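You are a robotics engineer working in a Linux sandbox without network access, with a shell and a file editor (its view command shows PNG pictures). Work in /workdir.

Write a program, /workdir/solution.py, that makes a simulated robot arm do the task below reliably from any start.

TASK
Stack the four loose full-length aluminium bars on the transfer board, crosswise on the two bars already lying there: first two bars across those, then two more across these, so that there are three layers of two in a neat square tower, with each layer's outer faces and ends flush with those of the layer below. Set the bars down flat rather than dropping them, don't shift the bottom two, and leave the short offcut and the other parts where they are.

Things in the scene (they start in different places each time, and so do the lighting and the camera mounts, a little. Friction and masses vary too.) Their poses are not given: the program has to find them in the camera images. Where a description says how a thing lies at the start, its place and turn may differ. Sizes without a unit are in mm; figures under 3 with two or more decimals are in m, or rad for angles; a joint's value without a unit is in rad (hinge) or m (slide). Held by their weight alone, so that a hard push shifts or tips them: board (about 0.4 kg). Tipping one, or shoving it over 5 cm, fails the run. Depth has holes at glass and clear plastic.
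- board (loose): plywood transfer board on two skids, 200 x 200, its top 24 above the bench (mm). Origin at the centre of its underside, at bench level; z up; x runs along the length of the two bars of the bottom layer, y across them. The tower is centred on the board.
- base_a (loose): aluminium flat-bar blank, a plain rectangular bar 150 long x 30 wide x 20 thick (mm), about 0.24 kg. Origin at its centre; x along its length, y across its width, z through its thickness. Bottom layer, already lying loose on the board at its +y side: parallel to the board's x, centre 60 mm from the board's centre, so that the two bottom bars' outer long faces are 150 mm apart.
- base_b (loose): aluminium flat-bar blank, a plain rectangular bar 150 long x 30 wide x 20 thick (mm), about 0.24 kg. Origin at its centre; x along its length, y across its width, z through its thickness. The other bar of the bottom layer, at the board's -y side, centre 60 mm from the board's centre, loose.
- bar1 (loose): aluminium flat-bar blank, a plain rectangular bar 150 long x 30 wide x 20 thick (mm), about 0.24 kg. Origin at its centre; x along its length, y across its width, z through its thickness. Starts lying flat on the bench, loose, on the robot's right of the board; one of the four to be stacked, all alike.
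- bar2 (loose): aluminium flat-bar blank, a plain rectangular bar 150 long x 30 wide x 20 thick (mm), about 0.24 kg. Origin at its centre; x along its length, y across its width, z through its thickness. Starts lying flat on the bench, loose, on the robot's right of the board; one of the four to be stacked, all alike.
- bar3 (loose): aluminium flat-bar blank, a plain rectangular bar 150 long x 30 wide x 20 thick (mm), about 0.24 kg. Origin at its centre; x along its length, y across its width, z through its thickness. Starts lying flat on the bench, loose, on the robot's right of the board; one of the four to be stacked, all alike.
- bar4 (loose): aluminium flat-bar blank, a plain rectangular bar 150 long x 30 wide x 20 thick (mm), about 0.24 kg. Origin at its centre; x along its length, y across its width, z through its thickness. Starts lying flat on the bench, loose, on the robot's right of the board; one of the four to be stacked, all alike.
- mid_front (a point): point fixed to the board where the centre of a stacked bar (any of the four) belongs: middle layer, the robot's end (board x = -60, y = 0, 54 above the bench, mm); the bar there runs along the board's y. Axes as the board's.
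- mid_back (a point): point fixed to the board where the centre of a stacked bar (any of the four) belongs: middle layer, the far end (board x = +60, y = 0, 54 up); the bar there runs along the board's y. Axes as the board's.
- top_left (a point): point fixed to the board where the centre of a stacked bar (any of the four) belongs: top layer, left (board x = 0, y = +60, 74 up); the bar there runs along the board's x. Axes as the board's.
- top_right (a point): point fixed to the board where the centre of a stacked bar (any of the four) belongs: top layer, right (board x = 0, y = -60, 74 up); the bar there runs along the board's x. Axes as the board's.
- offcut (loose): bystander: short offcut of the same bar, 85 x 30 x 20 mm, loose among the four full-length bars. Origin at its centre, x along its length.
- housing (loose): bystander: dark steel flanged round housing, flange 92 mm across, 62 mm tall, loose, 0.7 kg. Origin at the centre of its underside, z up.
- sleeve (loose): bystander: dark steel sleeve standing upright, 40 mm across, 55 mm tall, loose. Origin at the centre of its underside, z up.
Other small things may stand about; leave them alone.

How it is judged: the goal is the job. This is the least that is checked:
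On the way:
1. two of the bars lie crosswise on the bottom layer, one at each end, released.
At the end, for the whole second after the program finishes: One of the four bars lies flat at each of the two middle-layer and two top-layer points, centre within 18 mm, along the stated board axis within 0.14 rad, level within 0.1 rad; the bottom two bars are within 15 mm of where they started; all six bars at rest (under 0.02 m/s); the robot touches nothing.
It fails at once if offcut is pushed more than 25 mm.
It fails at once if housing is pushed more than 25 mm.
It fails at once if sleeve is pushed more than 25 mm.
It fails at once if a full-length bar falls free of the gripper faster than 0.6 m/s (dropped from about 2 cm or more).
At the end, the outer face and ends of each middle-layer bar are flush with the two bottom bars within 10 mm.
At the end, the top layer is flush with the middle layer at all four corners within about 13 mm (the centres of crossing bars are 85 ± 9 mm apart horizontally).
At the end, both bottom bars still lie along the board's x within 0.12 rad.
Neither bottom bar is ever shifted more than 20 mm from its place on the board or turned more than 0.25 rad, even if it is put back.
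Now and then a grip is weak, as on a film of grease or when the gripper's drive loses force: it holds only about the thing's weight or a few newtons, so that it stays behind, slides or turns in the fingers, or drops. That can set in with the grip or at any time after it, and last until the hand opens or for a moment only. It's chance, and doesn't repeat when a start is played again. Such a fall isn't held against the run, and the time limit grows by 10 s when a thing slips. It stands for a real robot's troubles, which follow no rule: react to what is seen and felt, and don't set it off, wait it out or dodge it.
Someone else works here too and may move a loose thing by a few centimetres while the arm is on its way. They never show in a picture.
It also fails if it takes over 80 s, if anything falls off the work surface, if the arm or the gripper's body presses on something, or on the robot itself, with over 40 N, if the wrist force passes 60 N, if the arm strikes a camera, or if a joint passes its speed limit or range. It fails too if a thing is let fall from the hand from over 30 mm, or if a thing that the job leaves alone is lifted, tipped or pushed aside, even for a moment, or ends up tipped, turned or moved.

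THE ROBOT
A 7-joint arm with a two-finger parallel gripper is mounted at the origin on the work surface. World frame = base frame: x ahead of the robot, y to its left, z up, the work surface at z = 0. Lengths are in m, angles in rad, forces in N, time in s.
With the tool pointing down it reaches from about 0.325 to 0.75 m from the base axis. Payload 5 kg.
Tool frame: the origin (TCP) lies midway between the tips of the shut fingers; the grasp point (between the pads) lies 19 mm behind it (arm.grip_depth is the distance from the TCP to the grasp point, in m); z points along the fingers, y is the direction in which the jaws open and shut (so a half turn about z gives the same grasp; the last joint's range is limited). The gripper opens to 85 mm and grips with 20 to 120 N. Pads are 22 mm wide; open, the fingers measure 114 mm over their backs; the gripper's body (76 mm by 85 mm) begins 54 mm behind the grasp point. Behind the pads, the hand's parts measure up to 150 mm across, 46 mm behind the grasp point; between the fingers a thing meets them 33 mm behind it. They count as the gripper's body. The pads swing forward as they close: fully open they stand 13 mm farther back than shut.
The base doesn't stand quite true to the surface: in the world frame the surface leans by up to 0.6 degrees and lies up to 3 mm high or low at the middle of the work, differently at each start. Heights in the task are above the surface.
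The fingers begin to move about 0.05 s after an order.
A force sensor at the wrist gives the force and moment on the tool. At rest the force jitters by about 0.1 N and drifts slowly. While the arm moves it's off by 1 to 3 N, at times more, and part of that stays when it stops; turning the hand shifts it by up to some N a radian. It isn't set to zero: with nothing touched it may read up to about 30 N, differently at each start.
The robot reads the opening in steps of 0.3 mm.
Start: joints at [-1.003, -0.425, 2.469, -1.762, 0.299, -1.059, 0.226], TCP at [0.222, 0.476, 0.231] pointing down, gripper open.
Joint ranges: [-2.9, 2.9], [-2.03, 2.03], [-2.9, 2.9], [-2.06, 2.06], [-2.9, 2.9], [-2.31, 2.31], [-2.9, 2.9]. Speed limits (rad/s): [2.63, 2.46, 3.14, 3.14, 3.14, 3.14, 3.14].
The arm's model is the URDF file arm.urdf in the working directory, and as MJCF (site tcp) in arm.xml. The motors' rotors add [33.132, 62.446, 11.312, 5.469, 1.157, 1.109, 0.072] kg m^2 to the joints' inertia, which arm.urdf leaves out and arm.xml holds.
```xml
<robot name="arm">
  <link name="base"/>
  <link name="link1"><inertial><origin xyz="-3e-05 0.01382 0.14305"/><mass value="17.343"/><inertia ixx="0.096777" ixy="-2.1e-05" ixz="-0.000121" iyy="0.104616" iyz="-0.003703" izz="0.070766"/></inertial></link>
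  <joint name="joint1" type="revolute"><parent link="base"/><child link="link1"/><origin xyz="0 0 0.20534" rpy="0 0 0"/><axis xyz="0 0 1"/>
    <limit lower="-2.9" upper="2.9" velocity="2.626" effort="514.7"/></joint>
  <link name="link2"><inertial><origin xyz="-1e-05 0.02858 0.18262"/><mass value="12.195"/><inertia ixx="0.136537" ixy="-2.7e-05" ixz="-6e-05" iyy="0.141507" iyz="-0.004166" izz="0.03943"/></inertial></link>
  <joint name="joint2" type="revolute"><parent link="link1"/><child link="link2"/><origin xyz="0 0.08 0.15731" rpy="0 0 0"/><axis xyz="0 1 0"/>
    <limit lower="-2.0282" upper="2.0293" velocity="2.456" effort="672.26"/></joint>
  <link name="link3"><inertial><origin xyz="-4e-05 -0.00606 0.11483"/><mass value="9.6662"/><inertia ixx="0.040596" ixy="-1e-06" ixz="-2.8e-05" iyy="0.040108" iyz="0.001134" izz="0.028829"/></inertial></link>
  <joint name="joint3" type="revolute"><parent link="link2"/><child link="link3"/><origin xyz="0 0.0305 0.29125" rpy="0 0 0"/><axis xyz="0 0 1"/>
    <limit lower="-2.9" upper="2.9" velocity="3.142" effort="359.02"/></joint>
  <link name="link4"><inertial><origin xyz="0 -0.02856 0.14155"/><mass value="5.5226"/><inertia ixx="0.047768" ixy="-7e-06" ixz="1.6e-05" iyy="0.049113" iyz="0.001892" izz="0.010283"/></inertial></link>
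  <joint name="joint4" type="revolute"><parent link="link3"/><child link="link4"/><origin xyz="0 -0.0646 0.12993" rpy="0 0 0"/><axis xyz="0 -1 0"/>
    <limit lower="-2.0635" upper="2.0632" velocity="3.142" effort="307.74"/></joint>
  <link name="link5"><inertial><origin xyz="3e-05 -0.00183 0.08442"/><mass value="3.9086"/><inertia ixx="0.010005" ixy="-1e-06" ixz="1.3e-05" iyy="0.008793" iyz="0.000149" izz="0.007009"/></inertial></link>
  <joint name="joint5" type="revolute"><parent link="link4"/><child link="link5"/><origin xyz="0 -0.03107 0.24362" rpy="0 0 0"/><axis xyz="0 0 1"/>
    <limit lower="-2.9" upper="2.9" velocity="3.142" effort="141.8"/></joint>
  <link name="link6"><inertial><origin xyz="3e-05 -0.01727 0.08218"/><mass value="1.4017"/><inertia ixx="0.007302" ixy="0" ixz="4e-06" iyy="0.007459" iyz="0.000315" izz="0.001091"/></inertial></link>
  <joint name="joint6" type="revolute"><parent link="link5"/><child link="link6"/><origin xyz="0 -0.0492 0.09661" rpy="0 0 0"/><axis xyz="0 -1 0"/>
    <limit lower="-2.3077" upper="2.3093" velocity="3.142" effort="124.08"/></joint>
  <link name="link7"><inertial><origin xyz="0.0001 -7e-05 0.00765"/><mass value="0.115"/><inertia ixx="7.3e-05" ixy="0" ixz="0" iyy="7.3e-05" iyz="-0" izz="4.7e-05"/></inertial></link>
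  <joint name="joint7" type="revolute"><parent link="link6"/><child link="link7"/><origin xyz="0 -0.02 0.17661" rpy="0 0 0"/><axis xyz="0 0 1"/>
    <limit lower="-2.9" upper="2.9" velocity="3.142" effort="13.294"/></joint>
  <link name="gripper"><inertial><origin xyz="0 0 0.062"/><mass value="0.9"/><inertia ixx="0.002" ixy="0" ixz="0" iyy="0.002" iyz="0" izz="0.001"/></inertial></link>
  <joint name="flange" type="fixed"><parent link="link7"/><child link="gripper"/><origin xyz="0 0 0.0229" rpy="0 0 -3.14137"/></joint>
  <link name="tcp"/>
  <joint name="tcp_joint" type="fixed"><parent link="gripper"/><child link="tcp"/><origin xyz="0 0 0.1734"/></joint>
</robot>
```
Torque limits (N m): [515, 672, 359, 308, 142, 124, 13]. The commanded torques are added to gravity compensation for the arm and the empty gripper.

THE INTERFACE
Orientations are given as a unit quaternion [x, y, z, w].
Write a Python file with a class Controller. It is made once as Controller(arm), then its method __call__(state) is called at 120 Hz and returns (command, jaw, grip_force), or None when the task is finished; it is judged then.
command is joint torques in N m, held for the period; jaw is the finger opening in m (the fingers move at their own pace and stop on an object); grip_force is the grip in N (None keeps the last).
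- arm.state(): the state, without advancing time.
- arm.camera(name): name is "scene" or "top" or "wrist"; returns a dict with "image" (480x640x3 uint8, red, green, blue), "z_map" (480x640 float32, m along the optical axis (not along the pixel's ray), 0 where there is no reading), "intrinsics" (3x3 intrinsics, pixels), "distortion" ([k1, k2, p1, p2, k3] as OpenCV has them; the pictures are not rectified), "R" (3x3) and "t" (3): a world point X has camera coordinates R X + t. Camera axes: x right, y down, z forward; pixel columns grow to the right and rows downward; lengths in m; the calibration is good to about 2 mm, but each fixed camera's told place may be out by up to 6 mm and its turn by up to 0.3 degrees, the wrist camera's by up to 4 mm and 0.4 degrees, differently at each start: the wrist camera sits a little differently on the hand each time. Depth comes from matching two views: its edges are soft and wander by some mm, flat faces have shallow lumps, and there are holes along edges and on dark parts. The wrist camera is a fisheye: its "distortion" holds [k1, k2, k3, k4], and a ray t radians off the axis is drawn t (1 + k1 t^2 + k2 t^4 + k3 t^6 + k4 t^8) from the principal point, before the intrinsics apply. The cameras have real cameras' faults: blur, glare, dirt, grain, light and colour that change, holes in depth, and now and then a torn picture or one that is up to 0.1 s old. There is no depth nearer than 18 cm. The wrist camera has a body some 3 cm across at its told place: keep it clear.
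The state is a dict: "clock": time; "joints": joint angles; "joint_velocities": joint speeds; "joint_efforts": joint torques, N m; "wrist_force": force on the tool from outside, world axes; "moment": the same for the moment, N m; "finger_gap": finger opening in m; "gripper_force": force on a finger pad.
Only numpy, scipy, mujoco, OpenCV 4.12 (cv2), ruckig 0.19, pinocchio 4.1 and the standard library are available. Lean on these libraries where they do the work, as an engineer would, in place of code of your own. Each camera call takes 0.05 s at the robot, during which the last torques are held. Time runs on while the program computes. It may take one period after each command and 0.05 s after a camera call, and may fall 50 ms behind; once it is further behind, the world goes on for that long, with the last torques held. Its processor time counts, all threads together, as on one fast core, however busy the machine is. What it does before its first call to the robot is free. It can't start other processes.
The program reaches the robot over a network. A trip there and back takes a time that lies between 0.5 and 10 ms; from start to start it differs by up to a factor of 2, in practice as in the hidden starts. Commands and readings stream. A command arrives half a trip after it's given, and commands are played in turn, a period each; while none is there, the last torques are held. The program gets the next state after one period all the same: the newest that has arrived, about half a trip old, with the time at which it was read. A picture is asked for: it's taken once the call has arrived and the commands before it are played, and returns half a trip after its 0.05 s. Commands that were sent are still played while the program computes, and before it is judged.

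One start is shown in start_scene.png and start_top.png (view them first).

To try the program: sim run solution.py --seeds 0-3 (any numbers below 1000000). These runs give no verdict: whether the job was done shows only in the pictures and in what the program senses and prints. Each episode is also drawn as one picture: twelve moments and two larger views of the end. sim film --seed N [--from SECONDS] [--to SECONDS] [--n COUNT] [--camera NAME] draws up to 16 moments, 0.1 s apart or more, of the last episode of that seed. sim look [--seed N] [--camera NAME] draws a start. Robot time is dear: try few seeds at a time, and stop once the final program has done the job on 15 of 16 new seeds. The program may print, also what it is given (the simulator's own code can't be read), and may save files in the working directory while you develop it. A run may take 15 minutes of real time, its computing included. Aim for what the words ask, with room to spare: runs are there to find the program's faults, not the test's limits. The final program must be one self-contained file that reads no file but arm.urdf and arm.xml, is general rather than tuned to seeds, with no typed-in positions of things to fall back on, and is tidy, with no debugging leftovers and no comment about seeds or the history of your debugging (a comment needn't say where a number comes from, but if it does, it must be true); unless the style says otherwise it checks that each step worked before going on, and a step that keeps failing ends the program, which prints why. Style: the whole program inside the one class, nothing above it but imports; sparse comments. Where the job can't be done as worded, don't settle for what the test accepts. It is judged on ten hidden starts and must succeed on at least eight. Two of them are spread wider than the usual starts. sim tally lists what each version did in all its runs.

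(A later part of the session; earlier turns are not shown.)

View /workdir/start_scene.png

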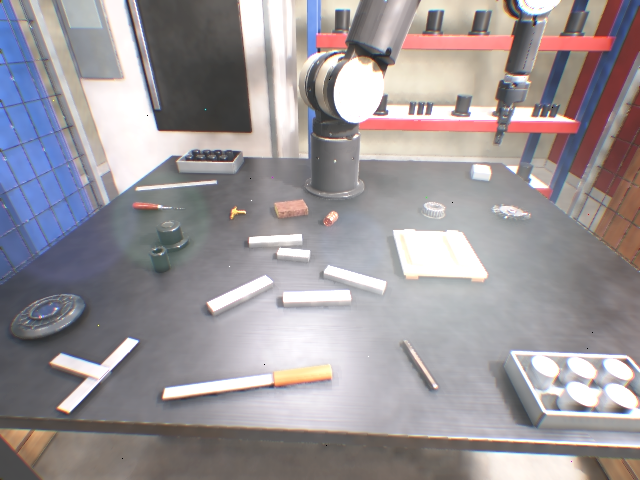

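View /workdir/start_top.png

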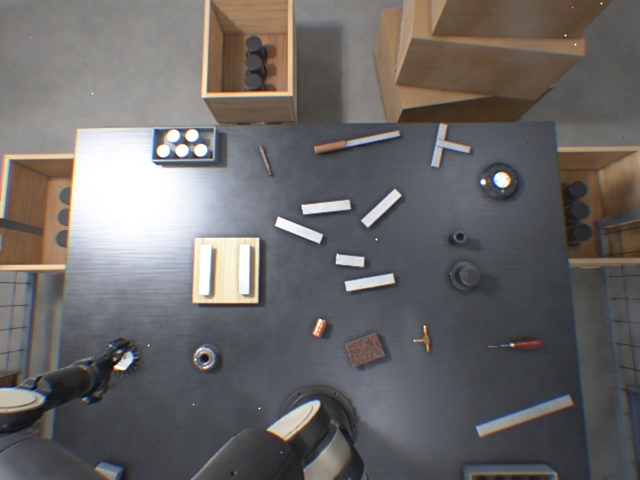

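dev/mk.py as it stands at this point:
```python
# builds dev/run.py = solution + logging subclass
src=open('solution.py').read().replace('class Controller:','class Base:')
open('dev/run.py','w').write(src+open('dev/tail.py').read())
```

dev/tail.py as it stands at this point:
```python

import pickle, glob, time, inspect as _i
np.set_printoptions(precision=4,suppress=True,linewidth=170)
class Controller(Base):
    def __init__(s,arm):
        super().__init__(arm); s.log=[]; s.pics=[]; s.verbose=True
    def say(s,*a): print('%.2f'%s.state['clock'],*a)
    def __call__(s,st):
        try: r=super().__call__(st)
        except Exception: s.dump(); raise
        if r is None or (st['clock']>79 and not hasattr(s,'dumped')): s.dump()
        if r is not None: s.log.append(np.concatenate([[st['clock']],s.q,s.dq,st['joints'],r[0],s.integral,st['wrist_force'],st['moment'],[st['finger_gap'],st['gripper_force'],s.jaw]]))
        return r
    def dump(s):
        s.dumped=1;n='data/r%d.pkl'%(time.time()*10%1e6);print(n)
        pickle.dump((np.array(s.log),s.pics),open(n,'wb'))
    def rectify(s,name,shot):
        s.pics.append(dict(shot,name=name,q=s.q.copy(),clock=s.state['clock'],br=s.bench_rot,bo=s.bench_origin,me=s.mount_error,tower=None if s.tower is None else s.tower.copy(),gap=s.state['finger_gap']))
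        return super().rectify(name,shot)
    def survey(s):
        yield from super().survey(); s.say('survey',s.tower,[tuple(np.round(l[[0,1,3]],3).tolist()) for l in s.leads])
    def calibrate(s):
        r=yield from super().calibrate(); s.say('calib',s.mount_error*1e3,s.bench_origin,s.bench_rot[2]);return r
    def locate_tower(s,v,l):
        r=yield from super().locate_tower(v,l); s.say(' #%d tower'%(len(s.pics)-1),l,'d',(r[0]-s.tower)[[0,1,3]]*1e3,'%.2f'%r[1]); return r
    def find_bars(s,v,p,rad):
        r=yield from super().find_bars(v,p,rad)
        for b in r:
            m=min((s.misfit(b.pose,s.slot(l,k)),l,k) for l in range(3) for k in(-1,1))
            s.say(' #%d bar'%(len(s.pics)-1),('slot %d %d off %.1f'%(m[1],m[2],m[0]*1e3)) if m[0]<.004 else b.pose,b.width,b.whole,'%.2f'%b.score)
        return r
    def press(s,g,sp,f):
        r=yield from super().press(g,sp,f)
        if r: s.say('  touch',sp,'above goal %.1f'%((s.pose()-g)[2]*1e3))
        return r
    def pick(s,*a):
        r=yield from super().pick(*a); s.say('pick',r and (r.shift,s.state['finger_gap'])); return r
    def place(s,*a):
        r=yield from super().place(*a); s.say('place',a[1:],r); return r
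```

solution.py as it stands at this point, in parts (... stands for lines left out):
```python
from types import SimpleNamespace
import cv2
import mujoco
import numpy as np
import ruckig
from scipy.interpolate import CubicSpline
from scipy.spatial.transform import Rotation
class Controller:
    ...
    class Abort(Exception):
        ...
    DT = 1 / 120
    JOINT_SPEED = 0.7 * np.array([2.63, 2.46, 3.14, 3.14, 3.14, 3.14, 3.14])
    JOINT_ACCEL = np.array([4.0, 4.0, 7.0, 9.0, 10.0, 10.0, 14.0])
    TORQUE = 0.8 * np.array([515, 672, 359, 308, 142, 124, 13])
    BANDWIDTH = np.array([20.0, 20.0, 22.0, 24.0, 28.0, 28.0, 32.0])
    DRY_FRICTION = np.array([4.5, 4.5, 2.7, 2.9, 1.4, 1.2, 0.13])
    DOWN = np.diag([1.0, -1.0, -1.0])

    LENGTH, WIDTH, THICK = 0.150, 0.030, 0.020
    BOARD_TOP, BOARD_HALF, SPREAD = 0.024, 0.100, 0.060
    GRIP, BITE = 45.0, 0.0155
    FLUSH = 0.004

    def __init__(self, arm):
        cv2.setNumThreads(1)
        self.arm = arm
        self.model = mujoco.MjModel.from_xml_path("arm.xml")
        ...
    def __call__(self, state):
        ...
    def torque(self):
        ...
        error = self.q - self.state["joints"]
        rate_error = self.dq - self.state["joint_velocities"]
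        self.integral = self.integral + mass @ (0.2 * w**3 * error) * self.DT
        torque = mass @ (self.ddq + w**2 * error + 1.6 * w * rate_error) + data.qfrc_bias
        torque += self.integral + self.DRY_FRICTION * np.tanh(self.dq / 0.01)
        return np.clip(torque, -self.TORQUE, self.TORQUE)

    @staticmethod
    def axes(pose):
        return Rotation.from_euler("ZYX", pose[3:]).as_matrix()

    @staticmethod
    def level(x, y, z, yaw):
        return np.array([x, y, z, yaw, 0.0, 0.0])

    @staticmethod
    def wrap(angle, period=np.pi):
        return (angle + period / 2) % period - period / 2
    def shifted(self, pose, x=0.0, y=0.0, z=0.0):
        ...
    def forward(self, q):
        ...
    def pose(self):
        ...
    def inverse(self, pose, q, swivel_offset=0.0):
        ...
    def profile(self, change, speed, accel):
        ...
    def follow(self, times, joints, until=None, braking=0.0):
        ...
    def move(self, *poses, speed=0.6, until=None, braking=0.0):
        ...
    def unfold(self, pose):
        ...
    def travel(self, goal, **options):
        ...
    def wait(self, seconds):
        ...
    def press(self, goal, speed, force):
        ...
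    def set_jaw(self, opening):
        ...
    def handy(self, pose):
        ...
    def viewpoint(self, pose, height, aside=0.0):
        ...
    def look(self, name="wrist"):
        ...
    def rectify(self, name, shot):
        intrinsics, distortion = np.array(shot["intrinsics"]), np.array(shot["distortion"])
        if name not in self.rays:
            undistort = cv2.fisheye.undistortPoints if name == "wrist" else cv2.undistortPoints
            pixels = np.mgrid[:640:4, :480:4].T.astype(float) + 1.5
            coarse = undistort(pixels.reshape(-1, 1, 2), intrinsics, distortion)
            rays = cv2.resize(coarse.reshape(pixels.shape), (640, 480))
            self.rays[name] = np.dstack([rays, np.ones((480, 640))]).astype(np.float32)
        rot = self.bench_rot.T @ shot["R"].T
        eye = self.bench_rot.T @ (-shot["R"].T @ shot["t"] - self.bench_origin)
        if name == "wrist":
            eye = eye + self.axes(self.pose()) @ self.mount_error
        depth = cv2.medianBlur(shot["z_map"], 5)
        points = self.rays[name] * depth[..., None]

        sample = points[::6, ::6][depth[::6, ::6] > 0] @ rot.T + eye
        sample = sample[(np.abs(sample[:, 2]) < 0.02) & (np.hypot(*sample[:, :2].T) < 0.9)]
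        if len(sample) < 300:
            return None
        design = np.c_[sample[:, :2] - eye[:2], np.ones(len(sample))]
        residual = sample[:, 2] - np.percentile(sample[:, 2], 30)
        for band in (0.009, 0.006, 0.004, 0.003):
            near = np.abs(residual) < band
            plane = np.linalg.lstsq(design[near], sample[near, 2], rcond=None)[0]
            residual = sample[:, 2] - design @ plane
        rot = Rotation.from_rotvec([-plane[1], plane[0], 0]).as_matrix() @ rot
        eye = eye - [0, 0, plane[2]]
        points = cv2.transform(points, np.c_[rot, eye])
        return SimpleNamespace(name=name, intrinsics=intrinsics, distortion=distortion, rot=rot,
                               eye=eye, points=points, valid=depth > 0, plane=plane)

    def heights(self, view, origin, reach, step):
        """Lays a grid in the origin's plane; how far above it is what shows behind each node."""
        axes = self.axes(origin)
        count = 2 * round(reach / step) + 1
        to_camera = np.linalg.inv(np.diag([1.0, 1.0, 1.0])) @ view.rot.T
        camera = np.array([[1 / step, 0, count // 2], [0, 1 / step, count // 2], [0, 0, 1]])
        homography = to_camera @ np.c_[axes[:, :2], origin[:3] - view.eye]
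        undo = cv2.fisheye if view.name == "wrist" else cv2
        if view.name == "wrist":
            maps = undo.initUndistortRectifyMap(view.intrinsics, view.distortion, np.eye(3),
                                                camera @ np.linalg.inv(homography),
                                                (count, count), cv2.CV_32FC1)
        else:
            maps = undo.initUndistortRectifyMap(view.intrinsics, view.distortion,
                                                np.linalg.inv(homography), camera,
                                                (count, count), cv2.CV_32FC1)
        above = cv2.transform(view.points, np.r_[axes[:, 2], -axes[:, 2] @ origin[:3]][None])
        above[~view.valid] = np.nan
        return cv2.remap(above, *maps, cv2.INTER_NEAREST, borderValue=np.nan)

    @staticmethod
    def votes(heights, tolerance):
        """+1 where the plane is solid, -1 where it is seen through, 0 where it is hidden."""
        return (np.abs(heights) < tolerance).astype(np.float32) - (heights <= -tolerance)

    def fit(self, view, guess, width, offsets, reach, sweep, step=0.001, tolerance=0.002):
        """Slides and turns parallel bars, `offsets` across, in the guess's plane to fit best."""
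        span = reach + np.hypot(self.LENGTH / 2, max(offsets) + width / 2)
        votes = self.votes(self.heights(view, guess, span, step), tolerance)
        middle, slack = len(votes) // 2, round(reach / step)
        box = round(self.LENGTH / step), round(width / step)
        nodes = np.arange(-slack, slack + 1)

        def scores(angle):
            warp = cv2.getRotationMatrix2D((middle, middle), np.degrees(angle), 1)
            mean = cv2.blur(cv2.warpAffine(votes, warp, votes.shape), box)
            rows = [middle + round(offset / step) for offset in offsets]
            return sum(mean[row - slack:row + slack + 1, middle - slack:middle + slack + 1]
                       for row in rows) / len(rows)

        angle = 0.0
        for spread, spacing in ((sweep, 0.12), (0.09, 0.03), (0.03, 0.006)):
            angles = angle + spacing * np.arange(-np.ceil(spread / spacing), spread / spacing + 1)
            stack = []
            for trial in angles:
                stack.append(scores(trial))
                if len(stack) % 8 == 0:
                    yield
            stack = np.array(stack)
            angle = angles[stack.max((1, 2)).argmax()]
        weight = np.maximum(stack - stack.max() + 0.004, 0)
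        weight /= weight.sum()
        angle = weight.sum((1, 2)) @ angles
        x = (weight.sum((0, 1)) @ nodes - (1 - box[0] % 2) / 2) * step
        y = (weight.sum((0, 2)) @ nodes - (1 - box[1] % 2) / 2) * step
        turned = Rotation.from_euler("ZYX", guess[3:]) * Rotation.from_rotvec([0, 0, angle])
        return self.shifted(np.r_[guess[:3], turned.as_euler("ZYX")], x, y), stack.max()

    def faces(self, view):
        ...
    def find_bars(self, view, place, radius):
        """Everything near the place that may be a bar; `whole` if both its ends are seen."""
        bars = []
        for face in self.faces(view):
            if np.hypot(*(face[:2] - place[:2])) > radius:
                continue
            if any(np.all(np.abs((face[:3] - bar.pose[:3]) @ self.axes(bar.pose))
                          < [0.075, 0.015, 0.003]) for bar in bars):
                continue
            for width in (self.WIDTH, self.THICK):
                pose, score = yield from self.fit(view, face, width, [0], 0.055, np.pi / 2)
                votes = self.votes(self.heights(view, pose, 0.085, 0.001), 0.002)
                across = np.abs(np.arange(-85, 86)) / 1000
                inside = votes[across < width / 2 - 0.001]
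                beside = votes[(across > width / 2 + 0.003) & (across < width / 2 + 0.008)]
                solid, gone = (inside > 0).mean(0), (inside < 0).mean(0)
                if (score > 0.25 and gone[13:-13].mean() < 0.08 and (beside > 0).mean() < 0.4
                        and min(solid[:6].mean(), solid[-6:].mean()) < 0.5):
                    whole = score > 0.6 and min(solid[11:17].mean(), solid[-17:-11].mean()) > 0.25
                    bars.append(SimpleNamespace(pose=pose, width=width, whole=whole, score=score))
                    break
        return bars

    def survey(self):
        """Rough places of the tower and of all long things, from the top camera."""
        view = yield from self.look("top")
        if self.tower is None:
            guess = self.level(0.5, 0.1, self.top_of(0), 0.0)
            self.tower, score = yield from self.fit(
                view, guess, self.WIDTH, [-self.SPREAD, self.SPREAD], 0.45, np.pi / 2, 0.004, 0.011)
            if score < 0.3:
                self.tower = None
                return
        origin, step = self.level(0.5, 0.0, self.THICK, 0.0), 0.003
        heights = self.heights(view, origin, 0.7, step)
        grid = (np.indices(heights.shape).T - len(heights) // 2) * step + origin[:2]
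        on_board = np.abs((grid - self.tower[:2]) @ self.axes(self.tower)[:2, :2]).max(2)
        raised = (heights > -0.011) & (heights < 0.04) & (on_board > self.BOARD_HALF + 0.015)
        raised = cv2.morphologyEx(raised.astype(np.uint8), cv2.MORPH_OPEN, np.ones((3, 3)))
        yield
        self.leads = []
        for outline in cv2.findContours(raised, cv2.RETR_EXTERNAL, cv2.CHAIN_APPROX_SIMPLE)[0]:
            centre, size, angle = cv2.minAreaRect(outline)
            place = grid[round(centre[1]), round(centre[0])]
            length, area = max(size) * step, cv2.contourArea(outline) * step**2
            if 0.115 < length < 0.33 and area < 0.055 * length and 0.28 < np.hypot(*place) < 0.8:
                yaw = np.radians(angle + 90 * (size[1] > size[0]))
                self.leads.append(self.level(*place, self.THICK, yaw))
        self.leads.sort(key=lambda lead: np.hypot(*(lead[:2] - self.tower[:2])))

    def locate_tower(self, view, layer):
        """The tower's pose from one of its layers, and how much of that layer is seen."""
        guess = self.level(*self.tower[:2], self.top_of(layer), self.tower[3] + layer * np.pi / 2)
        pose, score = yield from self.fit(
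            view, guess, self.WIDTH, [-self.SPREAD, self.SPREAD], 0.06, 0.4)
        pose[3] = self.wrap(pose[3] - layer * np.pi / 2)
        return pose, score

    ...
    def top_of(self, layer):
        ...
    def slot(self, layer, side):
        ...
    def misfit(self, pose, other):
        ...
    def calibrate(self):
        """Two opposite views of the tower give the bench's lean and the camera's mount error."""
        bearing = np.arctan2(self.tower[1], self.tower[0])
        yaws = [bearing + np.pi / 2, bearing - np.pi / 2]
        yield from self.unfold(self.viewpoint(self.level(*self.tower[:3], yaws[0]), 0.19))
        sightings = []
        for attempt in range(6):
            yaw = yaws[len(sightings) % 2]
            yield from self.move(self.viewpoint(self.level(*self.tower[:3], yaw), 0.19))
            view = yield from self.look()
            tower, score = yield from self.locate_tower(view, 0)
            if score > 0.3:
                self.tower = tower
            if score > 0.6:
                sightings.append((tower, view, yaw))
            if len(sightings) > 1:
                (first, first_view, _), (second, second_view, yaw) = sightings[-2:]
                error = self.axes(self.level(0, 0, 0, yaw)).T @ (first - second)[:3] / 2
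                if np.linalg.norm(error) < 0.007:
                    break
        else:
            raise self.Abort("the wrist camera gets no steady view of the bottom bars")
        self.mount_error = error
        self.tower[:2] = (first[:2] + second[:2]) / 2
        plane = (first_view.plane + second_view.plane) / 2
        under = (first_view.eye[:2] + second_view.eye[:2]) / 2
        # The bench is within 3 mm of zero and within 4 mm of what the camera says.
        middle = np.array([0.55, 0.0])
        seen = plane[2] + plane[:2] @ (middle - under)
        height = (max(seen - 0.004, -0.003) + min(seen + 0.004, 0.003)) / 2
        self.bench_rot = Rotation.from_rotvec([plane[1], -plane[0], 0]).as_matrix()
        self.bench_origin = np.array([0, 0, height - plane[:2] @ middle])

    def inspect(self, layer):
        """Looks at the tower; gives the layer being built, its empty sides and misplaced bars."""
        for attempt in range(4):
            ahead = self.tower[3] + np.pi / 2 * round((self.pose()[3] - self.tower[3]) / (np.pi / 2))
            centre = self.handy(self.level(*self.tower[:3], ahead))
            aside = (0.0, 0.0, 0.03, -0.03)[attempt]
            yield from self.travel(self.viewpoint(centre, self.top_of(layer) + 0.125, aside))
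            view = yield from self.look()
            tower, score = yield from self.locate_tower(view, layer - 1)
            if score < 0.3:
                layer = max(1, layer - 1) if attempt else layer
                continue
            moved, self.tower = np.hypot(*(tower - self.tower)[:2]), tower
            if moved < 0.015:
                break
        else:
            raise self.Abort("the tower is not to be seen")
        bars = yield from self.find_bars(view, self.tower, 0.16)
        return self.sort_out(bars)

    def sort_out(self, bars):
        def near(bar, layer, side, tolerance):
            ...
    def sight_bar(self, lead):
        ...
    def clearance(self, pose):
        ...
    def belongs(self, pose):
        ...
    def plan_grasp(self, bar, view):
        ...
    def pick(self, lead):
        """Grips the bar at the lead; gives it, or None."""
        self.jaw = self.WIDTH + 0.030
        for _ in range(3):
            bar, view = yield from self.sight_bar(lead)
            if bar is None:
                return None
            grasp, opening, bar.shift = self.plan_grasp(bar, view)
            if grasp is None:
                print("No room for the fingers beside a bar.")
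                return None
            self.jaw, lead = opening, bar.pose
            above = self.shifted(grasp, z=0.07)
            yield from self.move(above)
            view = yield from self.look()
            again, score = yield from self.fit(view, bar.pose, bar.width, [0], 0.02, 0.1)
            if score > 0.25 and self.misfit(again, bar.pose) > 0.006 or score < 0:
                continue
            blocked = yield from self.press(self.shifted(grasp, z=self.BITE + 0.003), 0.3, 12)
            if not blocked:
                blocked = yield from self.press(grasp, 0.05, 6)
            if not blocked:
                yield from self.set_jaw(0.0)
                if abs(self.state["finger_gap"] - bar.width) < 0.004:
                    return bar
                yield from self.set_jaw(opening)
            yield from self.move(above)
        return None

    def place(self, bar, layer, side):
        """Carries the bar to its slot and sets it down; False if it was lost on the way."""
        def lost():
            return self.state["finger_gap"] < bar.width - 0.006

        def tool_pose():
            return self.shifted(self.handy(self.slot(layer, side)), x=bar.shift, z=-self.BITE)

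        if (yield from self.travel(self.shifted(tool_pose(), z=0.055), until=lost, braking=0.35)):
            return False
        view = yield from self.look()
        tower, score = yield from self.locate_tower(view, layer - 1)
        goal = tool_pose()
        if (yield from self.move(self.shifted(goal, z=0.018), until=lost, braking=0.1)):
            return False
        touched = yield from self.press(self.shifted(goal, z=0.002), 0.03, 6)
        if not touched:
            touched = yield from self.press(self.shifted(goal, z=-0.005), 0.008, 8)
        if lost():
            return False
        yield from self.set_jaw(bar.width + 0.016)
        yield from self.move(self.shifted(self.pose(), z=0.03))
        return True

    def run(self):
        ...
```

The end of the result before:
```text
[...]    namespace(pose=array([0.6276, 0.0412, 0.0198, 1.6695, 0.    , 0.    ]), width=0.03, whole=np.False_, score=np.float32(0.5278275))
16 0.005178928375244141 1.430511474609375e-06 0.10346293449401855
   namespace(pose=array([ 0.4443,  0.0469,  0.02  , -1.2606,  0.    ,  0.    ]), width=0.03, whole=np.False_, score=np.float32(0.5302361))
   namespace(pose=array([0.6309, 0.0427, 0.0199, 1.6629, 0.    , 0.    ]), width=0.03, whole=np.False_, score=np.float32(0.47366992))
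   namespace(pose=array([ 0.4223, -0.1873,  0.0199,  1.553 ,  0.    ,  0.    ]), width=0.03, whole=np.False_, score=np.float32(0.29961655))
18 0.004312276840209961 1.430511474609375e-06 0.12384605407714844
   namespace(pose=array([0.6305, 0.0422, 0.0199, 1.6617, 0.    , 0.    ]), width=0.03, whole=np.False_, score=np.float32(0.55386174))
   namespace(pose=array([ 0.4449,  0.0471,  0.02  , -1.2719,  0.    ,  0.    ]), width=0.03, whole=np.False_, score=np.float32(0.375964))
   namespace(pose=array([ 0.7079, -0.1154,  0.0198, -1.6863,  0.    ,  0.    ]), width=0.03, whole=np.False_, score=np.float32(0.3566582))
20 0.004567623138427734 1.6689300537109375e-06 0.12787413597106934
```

```bash
cd /workdir; sed -i 's/and 0.28 < np.hypot(\*place) < 0.8:/and 0.28 < np.hypot(*place) < 0.8 and place[0] > 0.1:/' solution.py; python dev/mk.py; sim run dev/run.py --seeds 1
```

```text
seed 1: stopped at 51.89 s: the program stopped with an error, or used up its computing time (51.89 s)
  peaks (forces smoothed over 0.04 s; joint_speed as a share of its limit): {'wrist_N': 43.84, 'joint_speed': 0.7}
  printed:
    Traceback (most recent call last):
      File "/workdir/dev/run.py", line 625, in __call__
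        if r is None or (st['clock']>79 and not hasattr(s,'dumped')): s.dump()
                                                                      ~~~~~~^^
      File "/workdir/dev/run.py", line 630, in dump
        pickle.dump((np.array(s.log),s.pics),open(n,'wb'))
        ~~~~~~~~~~~^^^^^^^^^^^^^^^^^^^^^^^^^^^^^^^^^^^^^^^
    OSError: [Errno 27] File too large
    0.22 survey [0.4826 0.3133 0.044  0.4303 0.     0.    ] [(0.653, 0.03, 1.599), (0.515, -0.117, 1.622), (0.71, -0.135, 1.009), (0.416, -0.357, 1.981)]
    2.04  #1 tower 0 d [-8.4372 -7.984  21.4704] 0.89
    4.24  #2 tower 0 d [3.5063 6.703  0.    ] 0.88
    4.24 calib [ 1.8567 -3.2952  0.    ] [0.     0.     0.0047] [-0.0086 -0.0006  1.    ]
    5.51  #3 bar [ 0.6455  0.027   0.02   -1.5681  0.      0.    ] 0.03 True 0.92
    7.55 pick (0.0, 0.02891)
    9.32  #5 tower 0 d [-0.9431  0.0988 -0.6915] 0.27
    10.69   touch 0.008 above goal 5.1
    11.39 place (1, 1) True
    12.50  #6 tower 0 d [-3.1088 -0.4794 -1.7073] 0.69
    12.60  #6 bar [ 0.4226  0.2812  0.064  -1.1152  0.      0.    ] 0.03 True 0.88
    12.60  #6 bar slot 0 -1 off 1.4 0.03 False 0.70
    12.60  #6 bar slot 0 1 off 1.4 0.03 False 0.69
    13.42  #7 bar slot 1 1 off 3.3 0.03 True 0.91
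    13.42  #7 bar slot 0 -1 off 1.4 0.03 False 0.67
    13.42  #7 bar slot 0 1 off 0.8 0.03 False 0.68
    13.76  #8 bar slot 1 1 off 3.7 0.03 True 0.92
    13.76  #8 bar slot 0 -1 off 1.5 0.03 False 0.69
    13.76  #8 bar slot 0 1 off 1.1 0.03 False 0.70
    13.76 pick None
    14.47  #9 tower 0 d [-0.2208  0.4486 -0.1504] 0.69
    14.57  #9 bar [ 0.4227  0.2821  0.064  -1.1132  0.      0.    ] 0.03 True 0.88
    14.57  #9 bar slot 0 -1 off 2.0 0.03 False 0.69
    14.57  #9 bar slot 0 1 off 0.8 0.03 False 0.68
    15.38  #10 bar slot 1 1 off 3.8 0.03 True 0.91
    15.38  #10 bar slot 0 -1 off 1.8 0.03 False 0.68
    15.38  #10 bar slot 0 1 off 0.4 0.03 False 0.70
    15.72  #11 bar slot 1 1 off 3.6 0.03 True 0.91
    15.72  #11 bar slot 0 -1 off 2.1 0.03 False 0.67
    15.72  #11 bar slot 0 1 off 0.7 0.03 False 0.70
    15.72 pick None
    16.43  #12 tower 0 d [ 0.1562 -0.4799  1.0656] 0.70
    16.53  #12 bar slot 1 1 off 3.9 0.03 True 0.90
    16.53  #12 bar slot 0 -1 off 0.9 0.03 False 0.69
    16.53  #12 bar slot 0 1 off 0.9 0.03 False 0.70
    17.98  #13 bar [ 0.5086 -0.1223  0.0199  1.662   0.      0.    ] 0.03 True 0.91
    20.02 pick (0.0, 0.02891)
    21.85  #15 tower 0 d [ 0.3183 -0.4014 -0.2396] 0.42
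    23.23   touch 0.008 above goal 5.1
    23.93 place (1, -1) True
    25.06  #16 tower 0 d [4.3448 2.6623 0.5237] 0.52
    25.19  #16 bar slot 1 1 off 2.9 0.03 True 0.82
    25.19  #16 bar [ 0.526   0.3339  0.064  -1.1224  0.      0.    ] 0.03 True 0.93
    25.19  #16 bar slot 0 -1 off 0.8 0.03 False 0.51
    25.19  #16 bar slot 0 1 off 0.5 0.03 False 0.52
    25.99  #17 bar [ 0.5264  0.3343  0.064  -1.1205  0.      0.    ] 0.03 True 0.93
    25.99  #17 bar [0.4997 0.2537 0.0441 0.4507 0.     0.    ] 0.03 False 0.53
    25.99  #17 bar [0.4468 0.3623 0.0441 0.4544 0.     0.    ] 0.03 False 0.52
    28.01 pick (0.0, 0.02891)
    28.75  #19 tower 0 d [-3.2891 -2.4941  0.4067] 0.48
    30.12   touch 0.008 above goal 5.2
    30.82 place (1, -1) True
    31.95  #20 tower 0 d [ 4.2505  1.5006 -0.9451] 0.54
    32.08  #20 bar [ 0.4228  0.282   0.0641 -1.113   0.      0.    ] 0.03 True 0.85
    32.08  #20 bar slot 0 -1 off 0.6 0.03 False 0.53
    32.08  #20 bar [ 0.5305  0.3367  0.064  -1.1192  0.      0.    ] 0.03 True 0.93
    32.08  #20 bar slot 0 1 off 0.8 0.03 False 0.53
    32.91  #21 bar [ 0.4224  0.2821  0.064  -1.1245  0.      0.    ] 0.03 True 0.91
    32.91  #21 bar [0.5142 0.2615 0.044  0.449  0.     0.    ] 0.03 False 0.54
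    32.91  #21 bar [0.4459 0.3625 0.0441 0.4545 0.     0.    ] 0.03 False 0.56
    34.92 pick (0.0, 0.02891)
    36.14  #23 tower 0 d [-8.4004 -4.6169 -0.1733] 0.60
    36.73   touch 0.03 above goal 13.9
    37.43 place (1, -1) True
    38.56  #24 tower 0 d [-7.9097 -3.3003  3.1365] 0.65
    38.66  #24 bar [ 0.5355  0.3371  0.0841 -1.1181  0.      0.    ] 0.03 True 0.93
    38.66  #24 bar slot 0 -1 off 1.1 0.03 False 0.72
    38.66  #24 bar slot 0 1 off 1.7 0.03 False 0.58
    39.47  #25 bar [ 0.5353  0.339   0.0841 -1.116   0.      0.    ] 0.03 True 0.92
    39.47  #25 bar slot 0 -1 off 1.1 0.03 False 0.71
    39.47  #25 bar slot 0 1 off 1.2 0.03 False 0.60
    41.48 pick (0.0, 0.02891)
    42.67  #27 tower 0 d [ 2.207   0.5125 -2.9767] 0.18
    44.02   touch 0.008 above goal 5.3
    44.73 place (1, 1) True
    45.83  #28 tower 0 d [ 7.2064  2.9498 -0.8805] 0.57
    45.96  #28 bar slot 0 -1 off 0.9 0.03 False 0.55
    45.96  #28 bar [ 0.4203  0.2819  0.064  -1.1111  0.      0.    ] 0.03 True 0.85
    45.96  #28 bar [ 0.5304  0.3361  0.064  -1.119   0.      0.    ] 0.03 True 0.93
    45.96  #28 bar slot 0 1 off 1.1 0.03 False 0.58
    46.77  #29 bar slot 1 -1 off 3.8 0.03 True 0.92
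    46.77  #29 bar [0.5011 0.2546 0.044  0.4516 0.     0.    ] 0.03 False 0.57
    46.77  #29 bar [0.4472 0.3627 0.044  0.451  0.     0.    ] 0.03 False 0.53
    47.11  #30 bar slot 1 -1 off 4.0 0.03 True 0.93
    47.11  #30 bar [0.5012 0.2545 0.044  0.452  0.     0.    ] 0.03 False 0.57
    47.11  #30 bar [0.4472 0.3633 0.0441 0.4537 0.     0.    ] 0.03 False 0.53
    47.11 pick None
    47.81  #31 tower 0 d [-0.6256 -0.082  -0.5106] 0.55
    47.94  #31 bar [ 0.5303  0.336   0.064  -1.1162  0.      0.    ] 0.03 True 0.93
    47.94  #31 bar slot 0 -1 off 1.2 0.03 False 0.56
    47.94  #31 bar [ 0.4193  0.2816  0.064  -1.1079  0.      0.    ] 0.03 True 0.81
    47.94  #31 bar slot 0 1 off 0.8 0.03 False 0.54
    48.73  #32 bar slot 1 -1 off 3.4 0.03 True 0.92
    48.73  #32 bar [0.501  0.2548 0.0441 0.4481 0.     0.    ] 0.03 False 0.56
    48.73  #32 bar [0.4471 0.363  0.044  0.4472 0.     0.    ] 0.03 False 0.51
    49.07  #33 bar slot 1 -1 off 3.3 0.03 True 0.92
    49.07  #33 bar [0.5007 0.2549 0.044  0.4555 0.     0.    ] 0.03 False 0.56
    49.07  #33 bar [0.4474 0.3631 0.0441 0.4592 0.     0.    ] 0.03 False 0.53
    49.07 pick None
    49.78  #34 tower 0 d [-0.3239  0.0488 -0.9798] 0.56
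    49.92  #34 bar [ 0.5304  0.3362  0.0641 -1.1141  0.      0.    ] 0.03 True 0.94
    49.92  #34 bar slot 0 -1 off 1.9 0.03 False 0.56
    49.92  #34 bar [ 0.4197  0.2816  0.064  -1.106   0.      0.    ] 0.03 True 0.80
    49.92  #34 bar slot 0 1 off 0.6 0.03 False 0.57
    50.71  #35 bar slot 1 -1 off 3.2 0.03 True 0.91
    50.71  #35 bar [0.5011 0.2547 0.0441 0.4546 0.     0.    ] 0.03 False 0.56
    50.71  #35 bar [0.4478 0.3628 0.0441 0.4525 0.     0.    ] 0.03 False 0.57
    51.04  #36 bar slot 1 -1 off 3.0 0.03 True 0.92
    51.04  #36 bar [0.5009 0.2549 0.044  0.4521 0.     0.    ] 0.03 False 0.56
    51.04  #36 bar [0.4474 0.3634 0.0441 0.4546 0.     0.    ] 0.03 False 0.49
    51.04 pick None
    51.76  #37 tower 0 d [ 0.3324 -0.3945 -0.0943] 0.56
    51.89  #37 bar [ 0.5303  0.3362  0.064  -1.1145  0.      0.    ] 0.03 True 0.94
    51.89  #37 bar slot 0 -1 off 0.6 0.03 False 0.56
    51.89  #37 bar [ 0.4192  0.2818  0.064  -1.108   0.      0.    ] 0.03 True 0.81
    51.89  #37 bar slot 0 1 off 0.9 0.03 False 0.54
    Stopped: too many tries
    data/r226882.pkl
seed 1 drawn, picture: /workdir/pics/film_5_1.png
1 run
```

```bash
cd /workdir; python - <<'E'
s=open('solution.py').read()
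a=s.index("    def heights(self");b=s.index("    @staticmethod\n    def votes")
s=s[:a]+'''    def heights(self, view, origin, reach, step):
        """Lays a grid in the origin's plane; how far above it is what shows behind each node."""
        axes = self.axes(origin)
        middle = round(reach / step)
        grid = np.array([[1 / step, 0, middle], [0, 1 / step, middle], [0, 0, 1]])
        to_camera = view.rot.T @ np.c_[axes[:, :2], origin[:3] - view.eye]
        maps = view.lens.initUndistortRectifyMap(
            view.intrinsics, view.distortion, np.eye(3), grid @ np.linalg.inv(to_camera),
            (2 * middle + 1,) * 2, cv2.CV_32FC1)
        above = cv2.transform(view.points, np.r_[axes[:, 2], -axes[:, 2] @ origin[:3]][None])
        above[~view.valid] = np.nan
        return cv2.remap(above, *maps, cv2.INTER_NEAREST, borderValue=np.nan)

'''+s[b:]
s=s.replace('''        if name not in self.rays:
            undistort = cv2.fisheye.undistortPoints if name == "wrist" else cv2.undistortPoints
''','''        lens = cv2.fisheye if name == "wrist" else cv2
        if name not in self.rays:
''').replace("coarse = undistort(","coarse = lens.undistortPoints(").replace("SimpleNamespace(name=name,","SimpleNamespace(lens=lens,")
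s=s.replace("def fit(self, view, guess, width, offsets, reach, sweep, step=0.001, tolerance=0.002):","def fit(self, view, guess, size, reach, sweep, offsets=(0,), step=0.001, tolerance=0.002):")
s=s.replace("Slides and turns parallel bars,","Slides and turns rectangles,")
s=s.replace("np.hypot(self.LENGTH / 2, max(offsets) + width / 2)","np.hypot(size[0] / 2, max(offsets) + size[1] / 2)").replace("box = round(self.LENGTH / step), round(width / step)","box = round(size[0] / step), round(size[1] / step)")
s=s.replace("stack - stack.max() + 0.004, 0","stack - stack.max() + 0.5 * step / size[0], 0")
s=s.replace("self.fit(view, face, width, [0], 0.055, np.pi / 2)","self.fit(view, face, (self.LENGTH, width), 0.055, np.pi / 2)")
s=s.replace("self.fit(view, bar.pose, bar.width, [0], 0.02, 0.1)","self.fit(view, bar.pose, (self.LENGTH, bar.width), 0.02, 0.1)")
s=s.replace("view, guess, self.WIDTH, [-self.SPREAD, self.SPREAD], 0.45, np.pi / 2, 0.004, 0.011)","view, guess, self.BAR, 0.45, np.pi / 2, self.PAIR, step=0.004, tolerance=0.011)")
s=s.replace("    GRIP, BITE","    BAR, PAIR = (LENGTH, WIDTH), (-SPREAD, SPREAD)\n    GRIP, BITE")
a=s.index("    def locate_tower(");b=s.index("    # The job")
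s=s[:a]+'''    def locate_board(self, view):
        """The board's pose near the tower's, and the share of it that is seen."""
        guess = self.level(*self.tower[:2], self.BOARD_TOP, self.tower[3])
        return (yield from self.fit(view, guess, (2 * self.BOARD_HALF,) * 2, 0.06, 0.4))

    def locate_tower(self, view):
        """The tower's pose by way of the board, whose edges stay in view as the tower grows."""
        board, score = yield from self.locate_board(view)
        tower = self.shifted(board, *self.tower_on_board[:3])
        tower[3] += self.tower_on_board[3]
        return tower, score

'''+s[b:]
s=s.replace('''            tower, score = yield from self.locate_tower(view, 0)
            if score > 0.3:
                self.tower = tower
            if score > 0.6:
                sightings.append((tower, view, yaw))
            if len(sightings) > 1:
                (first, first_view, _), (second, second_view, yaw) = sightings[-2:]
''','''            tower, score = yield from self.fit(view, self.tower, self.BAR, 0.06, 0.4, self.PAIR)
            if score > 0.3:
                self.tower = tower
            if score > 0.6:
                board, _ = yield from self.locate_board(view)
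                offset = np.r_[(tower - board)[:3] @ self.axes(board), tower[3] - board[3]]
                sightings.append((board, view, offset, yaw))
            if len(sightings) > 1:
                (first, second), (first_view, second_view), offsets, (_, yaw) = zip(*sightings[-2:])
''').replace("        self.tower[:2] = (first[:2] + second[:2]) / 2\n","        self.tower_on_board = np.mean(offsets, 0)\n        self.tower[:2] += (first - second)[:2] / 2\n")
s=s.replace('''self.locate_tower(view, layer - 1)
            if score < 0.3:
                layer = max(1, layer - 1) if attempt else layer
''','''self.locate_tower(view)
            if score < 0.1:
''').replace("self.locate_tower(view, layer - 1)","self.locate_tower(view)")
open('solution.py','w').write(s)
t=open('dev/tail.py').read()
t=t.replace("def locate_tower(s,v,l)","def locate_tower(s,v)").replace("locate_tower(v,l)","locate_tower(v)").replace("-1),l,'d'","-1),'d'").replace("s.bench_rot[2]","s.bench_rot[2],s.tower_on_board*1e3")
t=t.replace("pickle.dump((np.array(s.log),s.pics),open(n,'wb'))","""pickle.dump((np.array(s.log),len(s.pics)),open(n,'wb'))
        for i,p in enumerate(s.pics): pickle.dump(p,open(n[:-4]+'_%d.pkl'%i,'wb'))""")
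open('dev/tail.py','w').write(t)
E
rm data/r*; python dev/mk.py; sim run dev/run.py --seeds 1; df -h .
```

```text
seed 1: ran (59.03 s, 0.07 s of it while the program computed)
  peaks (forces smoothed over 0.04 s; joint_speed as a share of its limit): {'wrist_N': 25.66, 'joint_speed': 0.7}
  printed:
    0.22 survey [0.4828 0.3135 0.044  0.4282 0.     0.    ] [(0.653, 0.03, 1.599), (0.515, -0.117, 1.622), (0.71, -0.135, 1.009), (0.416, -0.357, 1.981)]
    4.28 calib [ 2.3121 -3.3766  0.    ] [0.     0.     0.0047] [-0.0086 -0.0006  1.    ] [-0.0594 -0.9585 20.      1.3261]
    5.54  #3 bar [ 0.6456  0.0267  0.02   -1.5693  0.      0.    ] 0.03 True 0.93
    7.58 pick (0.0, 0.02891)
    9.35  #5 tower d [-3.3198  0.2293 -3.2986] 0.35
    10.72   touch 0.008 above goal 5.2
    11.42 place (1, 1) True
    12.53  #6 tower d [-2.9343  0.134  -2.472 ] 0.54
    12.62  #6 bar slot 0 -1 off 1.7 0.03 False 0.70
    12.62  #6 bar [ 0.4225  0.2813  0.0641 -1.1086  0.      0.    ] 0.03 True 0.84
    12.62  #6 bar slot 0 1 off 1.3 0.03 False 0.70
    13.44  #7 bar slot 1 1 off 3.7 0.03 True 0.93
    13.44  #7 bar slot 0 -1 off 1.8 0.03 False 0.67
    13.44  #7 bar slot 0 1 off 1.1 0.03 False 0.69
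    13.78  #8 bar slot 1 1 off 3.5 0.03 True 0.92
    13.78  #8 bar slot 0 -1 off 1.4 0.03 False 0.67
    13.78  #8 bar slot 0 1 off 0.8 0.03 False 0.68
    13.78 pick None
    14.51  #9 tower d [-0.0612 -0.1703  0.1671] 0.54
    14.61  #9 bar [ 0.4226  0.2818  0.064  -1.1128  0.      0.    ] 0.03 True 0.86
    14.61  #9 bar slot 0 -1 off 1.0 0.03 False 0.67
    14.61  #9 bar slot 0 1 off 1.4 0.03 False 0.71
    15.43  #10 bar slot 1 1 off 3.4 0.03 True 0.91
    15.43  #10 bar slot 0 -1 off 1.4 0.03 False 0.67
    15.43  #10 bar slot 0 1 off 1.1 0.03 False 0.70
    15.76  #11 bar slot 1 1 off 3.5 0.03 True 0.93
    15.76  #11 bar slot 0 -1 off 1.5 0.03 False 0.69
    15.76  #11 bar slot 0 1 off 0.5 0.03 False 0.69
    15.76 pick None
    16.48  #12 tower d [-0.3247  0.2067  1.3114] 0.54
    16.58  #12 bar [ 0.4228  0.281   0.064  -1.1126  0.      0.    ] 0.03 True 0.87
    16.58  #12 bar slot 0 -1 off 1.2 0.03 False 0.70
    16.58  #12 bar slot 0 1 off 0.8 0.03 False 0.69
    17.39  #13 bar slot 1 1 off 3.7 0.03 True 0.92
    17.39  #13 bar slot 0 -1 off 1.7 0.03 False 0.67
    17.39  #13 bar slot 0 1 off 1.3 0.03 False 0.69
    17.73  #14 bar slot 1 1 off 3.6 0.03 True 0.93
    17.73  #14 bar slot 0 -1 off 1.4 0.03 False 0.66
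    17.73  #14 bar slot 0 1 off 0.4 0.03 False 0.68
    17.73 pick None
    18.45  #15 tower d [ 0.261   0.0697 -3.8675] 0.54
    18.55  #15 bar [ 0.4229  0.2816  0.064  -1.1136  0.      0.    ] 0.03 True 0.87
    18.55  #15 bar slot 0 -1 off 1.7 0.03 False 0.68
    18.55  #15 bar slot 0 1 off 1.3 0.03 False 0.70
    19.35  #16 bar slot 1 1 off 3.7 0.03 True 0.91
    19.35  #16 bar slot 0 -1 off 2.0 0.03 False 0.68
    19.35  #16 bar slot 0 1 off 1.3 0.03 False 0.71
    19.68  #17 bar slot 1 1 off 3.7 0.03 True 0.92
    19.68  #17 bar slot 0 -1 off 2.3 0.03 False 0.68
    19.68  #17 bar slot 0 1 off 1.1 0.03 False 0.70
    19.68 pick None
    20.41  #18 tower d [-0.1613 -0.3503  1.2276] 0.54
    20.51  #18 bar [ 0.4229  0.2814  0.064  -1.1164  0.      0.    ] 0.03 True 0.91
    20.51  #18 bar slot 0 -1 off 1.9 0.03 False 0.68
    20.51  #18 bar slot 0 1 off 0.6 0.03 False 0.70
    21.31  #19 bar slot 1 1 off 3.4 0.03 True 0.92
    21.31  #19 bar slot 0 -1 off 1.5 0.03 False 0.67
    21.31  #19 bar slot 0 1 off 0.6 0.03 False 0.70
    21.65  #20 bar slot 1 1 off 3.6 0.03 True 0.92
    21.65  #20 bar slot 0 -1 off 1.4 0.03 False 0.68
    21.65  #20 bar slot 0 1 off 0.4 0.03 False 0.70
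    21.65 pick None
    22.37  #21 tower d [-0.069   0.5355 -1.6465] 0.55
    22.47  #21 bar [ 0.4223  0.2816  0.064  -1.1151  0.      0.    ] 0.03 True 0.85
    22.47  #21 bar slot 0 -1 off 1.8 0.03 False 0.69
    22.47  #21 bar slot 0 1 off 1.3 0.03 False 0.68
    23.28  #22 bar slot 1 1 off 3.7 0.03 True 0.93
    23.28  #22 bar slot 0 -1 off 2.3 0.03 False 0.68
    23.28  #22 bar slot 0 1 off 1.7 0.03 False 0.69
    23.62  #23 bar [ 0.4226  0.2813  0.064  -1.115   0.      0.    ] 0.03 True 0.90
    23.62  #23 bar slot 0 -1 off 1.6 0.03 False 0.68
    23.62  #23 bar slot 0 1 off 1.1 0.03 False 0.69
    25.62 pick (0.0, 0.02891)
    26.82  #25 tower d [ 0.2199 -0.1292  5.7298] 0.44
    28.17   touch 0.008 above goal 5.3
    28.87 place (1, -1) True
    30.00  #26 tower d [ 0.2306 -0.3456 -0.1117] 0.51
    30.10  #26 bar slot 0 -1 off 1.3 0.03 False 0.69
    30.10  #26 bar slot 1 -1 off 1.4 0.03 True 0.93
    30.10  #26 bar slot 0 1 off 0.6 0.03 False 0.70
    31.54  #27 bar [ 0.5084 -0.1228  0.0199  1.6618  0.      0.    ] 0.03 True 0.91
    33.58 pick (0.0, 0.02891)
    35.41  #29 tower d [-0.3979  0.3027 -0.5649] 0.25
    36.77   touch 0.008 above goal 5.2
    37.48 place (1, 1) True
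    38.58  #30 tower d [0.0197 0.0955 1.3979] 0.40
    38.72  #30 bar slot 0 -1 off 3.6 0.03 False 0.52
    38.72  #30 bar slot 1 1 off 0.2 0.03 True 0.89
    38.72  #30 bar slot 1 -1 off 1.6 0.03 True 0.93
    38.72  #30 bar slot 0 1 off 3.2 0.03 False 0.54
    40.38  #31 bar [ 0.6993 -0.1379  0.0198  1.0382  0.      0.    ] 0.03 True 0.90
    42.44 pick (0.0, 0.02891)
    44.70  #33 tower d [-0.2316 -0.0538  4.8049] 0.34
    46.08   touch 0.008 above goal 5.1
    46.78 place (2, -1) True
    47.92  #34 tower d [0.1296 0.0342 6.4128] 0.36
    48.05  #34 bar slot 1 -1 off 1.2 0.03 False 0.67
    48.05  #34 bar slot 2 -1 off 1.0 0.03 True 0.88
    48.05  #34 bar [0.497  0.2522 0.0441 0.4809 0.     0.    ] 0.03 False 0.54
    48.05  #34 bar slot 1 1 off 1.6 0.03 False 0.65
    49.98  #35 bar [ 0.4097 -0.3619  0.02   -1.2205  0.      0.    ] 0.03 True 0.94
    52.02 pick (0.0, 0.02891)
    54.27  #37 tower d [-0.176  -0.8923 -1.6471] 0.21
    55.62   touch 0.008 above goal 5.3
    56.33 place (2, 1) True
    57.52  #38 tower d [-0.3038 -0.3561 -0.6886] 0.31
    57.66  #38 bar [ 0.5242  0.3416  0.0641 -1.1225  0.      0.    ] 0.03 False 0.50
    57.66  #38 bar slot 2 1 off 0.8 0.03 True 0.92
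    57.66  #38 bar slot 2 -1 off 0.7 0.03 True 0.86
    57.66  #38 bar [ 0.4163  0.2886  0.064  -1.1304  0.      0.    ] 0.03 False 0.54
    The tower is complete.
    data/r228160.pkl
seed 1 drawn, picture: /workdir/pics/film_6_1.png
1 run
Filesystem      Size  Used Avail Use% Mounted on
/dev/vda        252G  2.1G   80G   3% /
```

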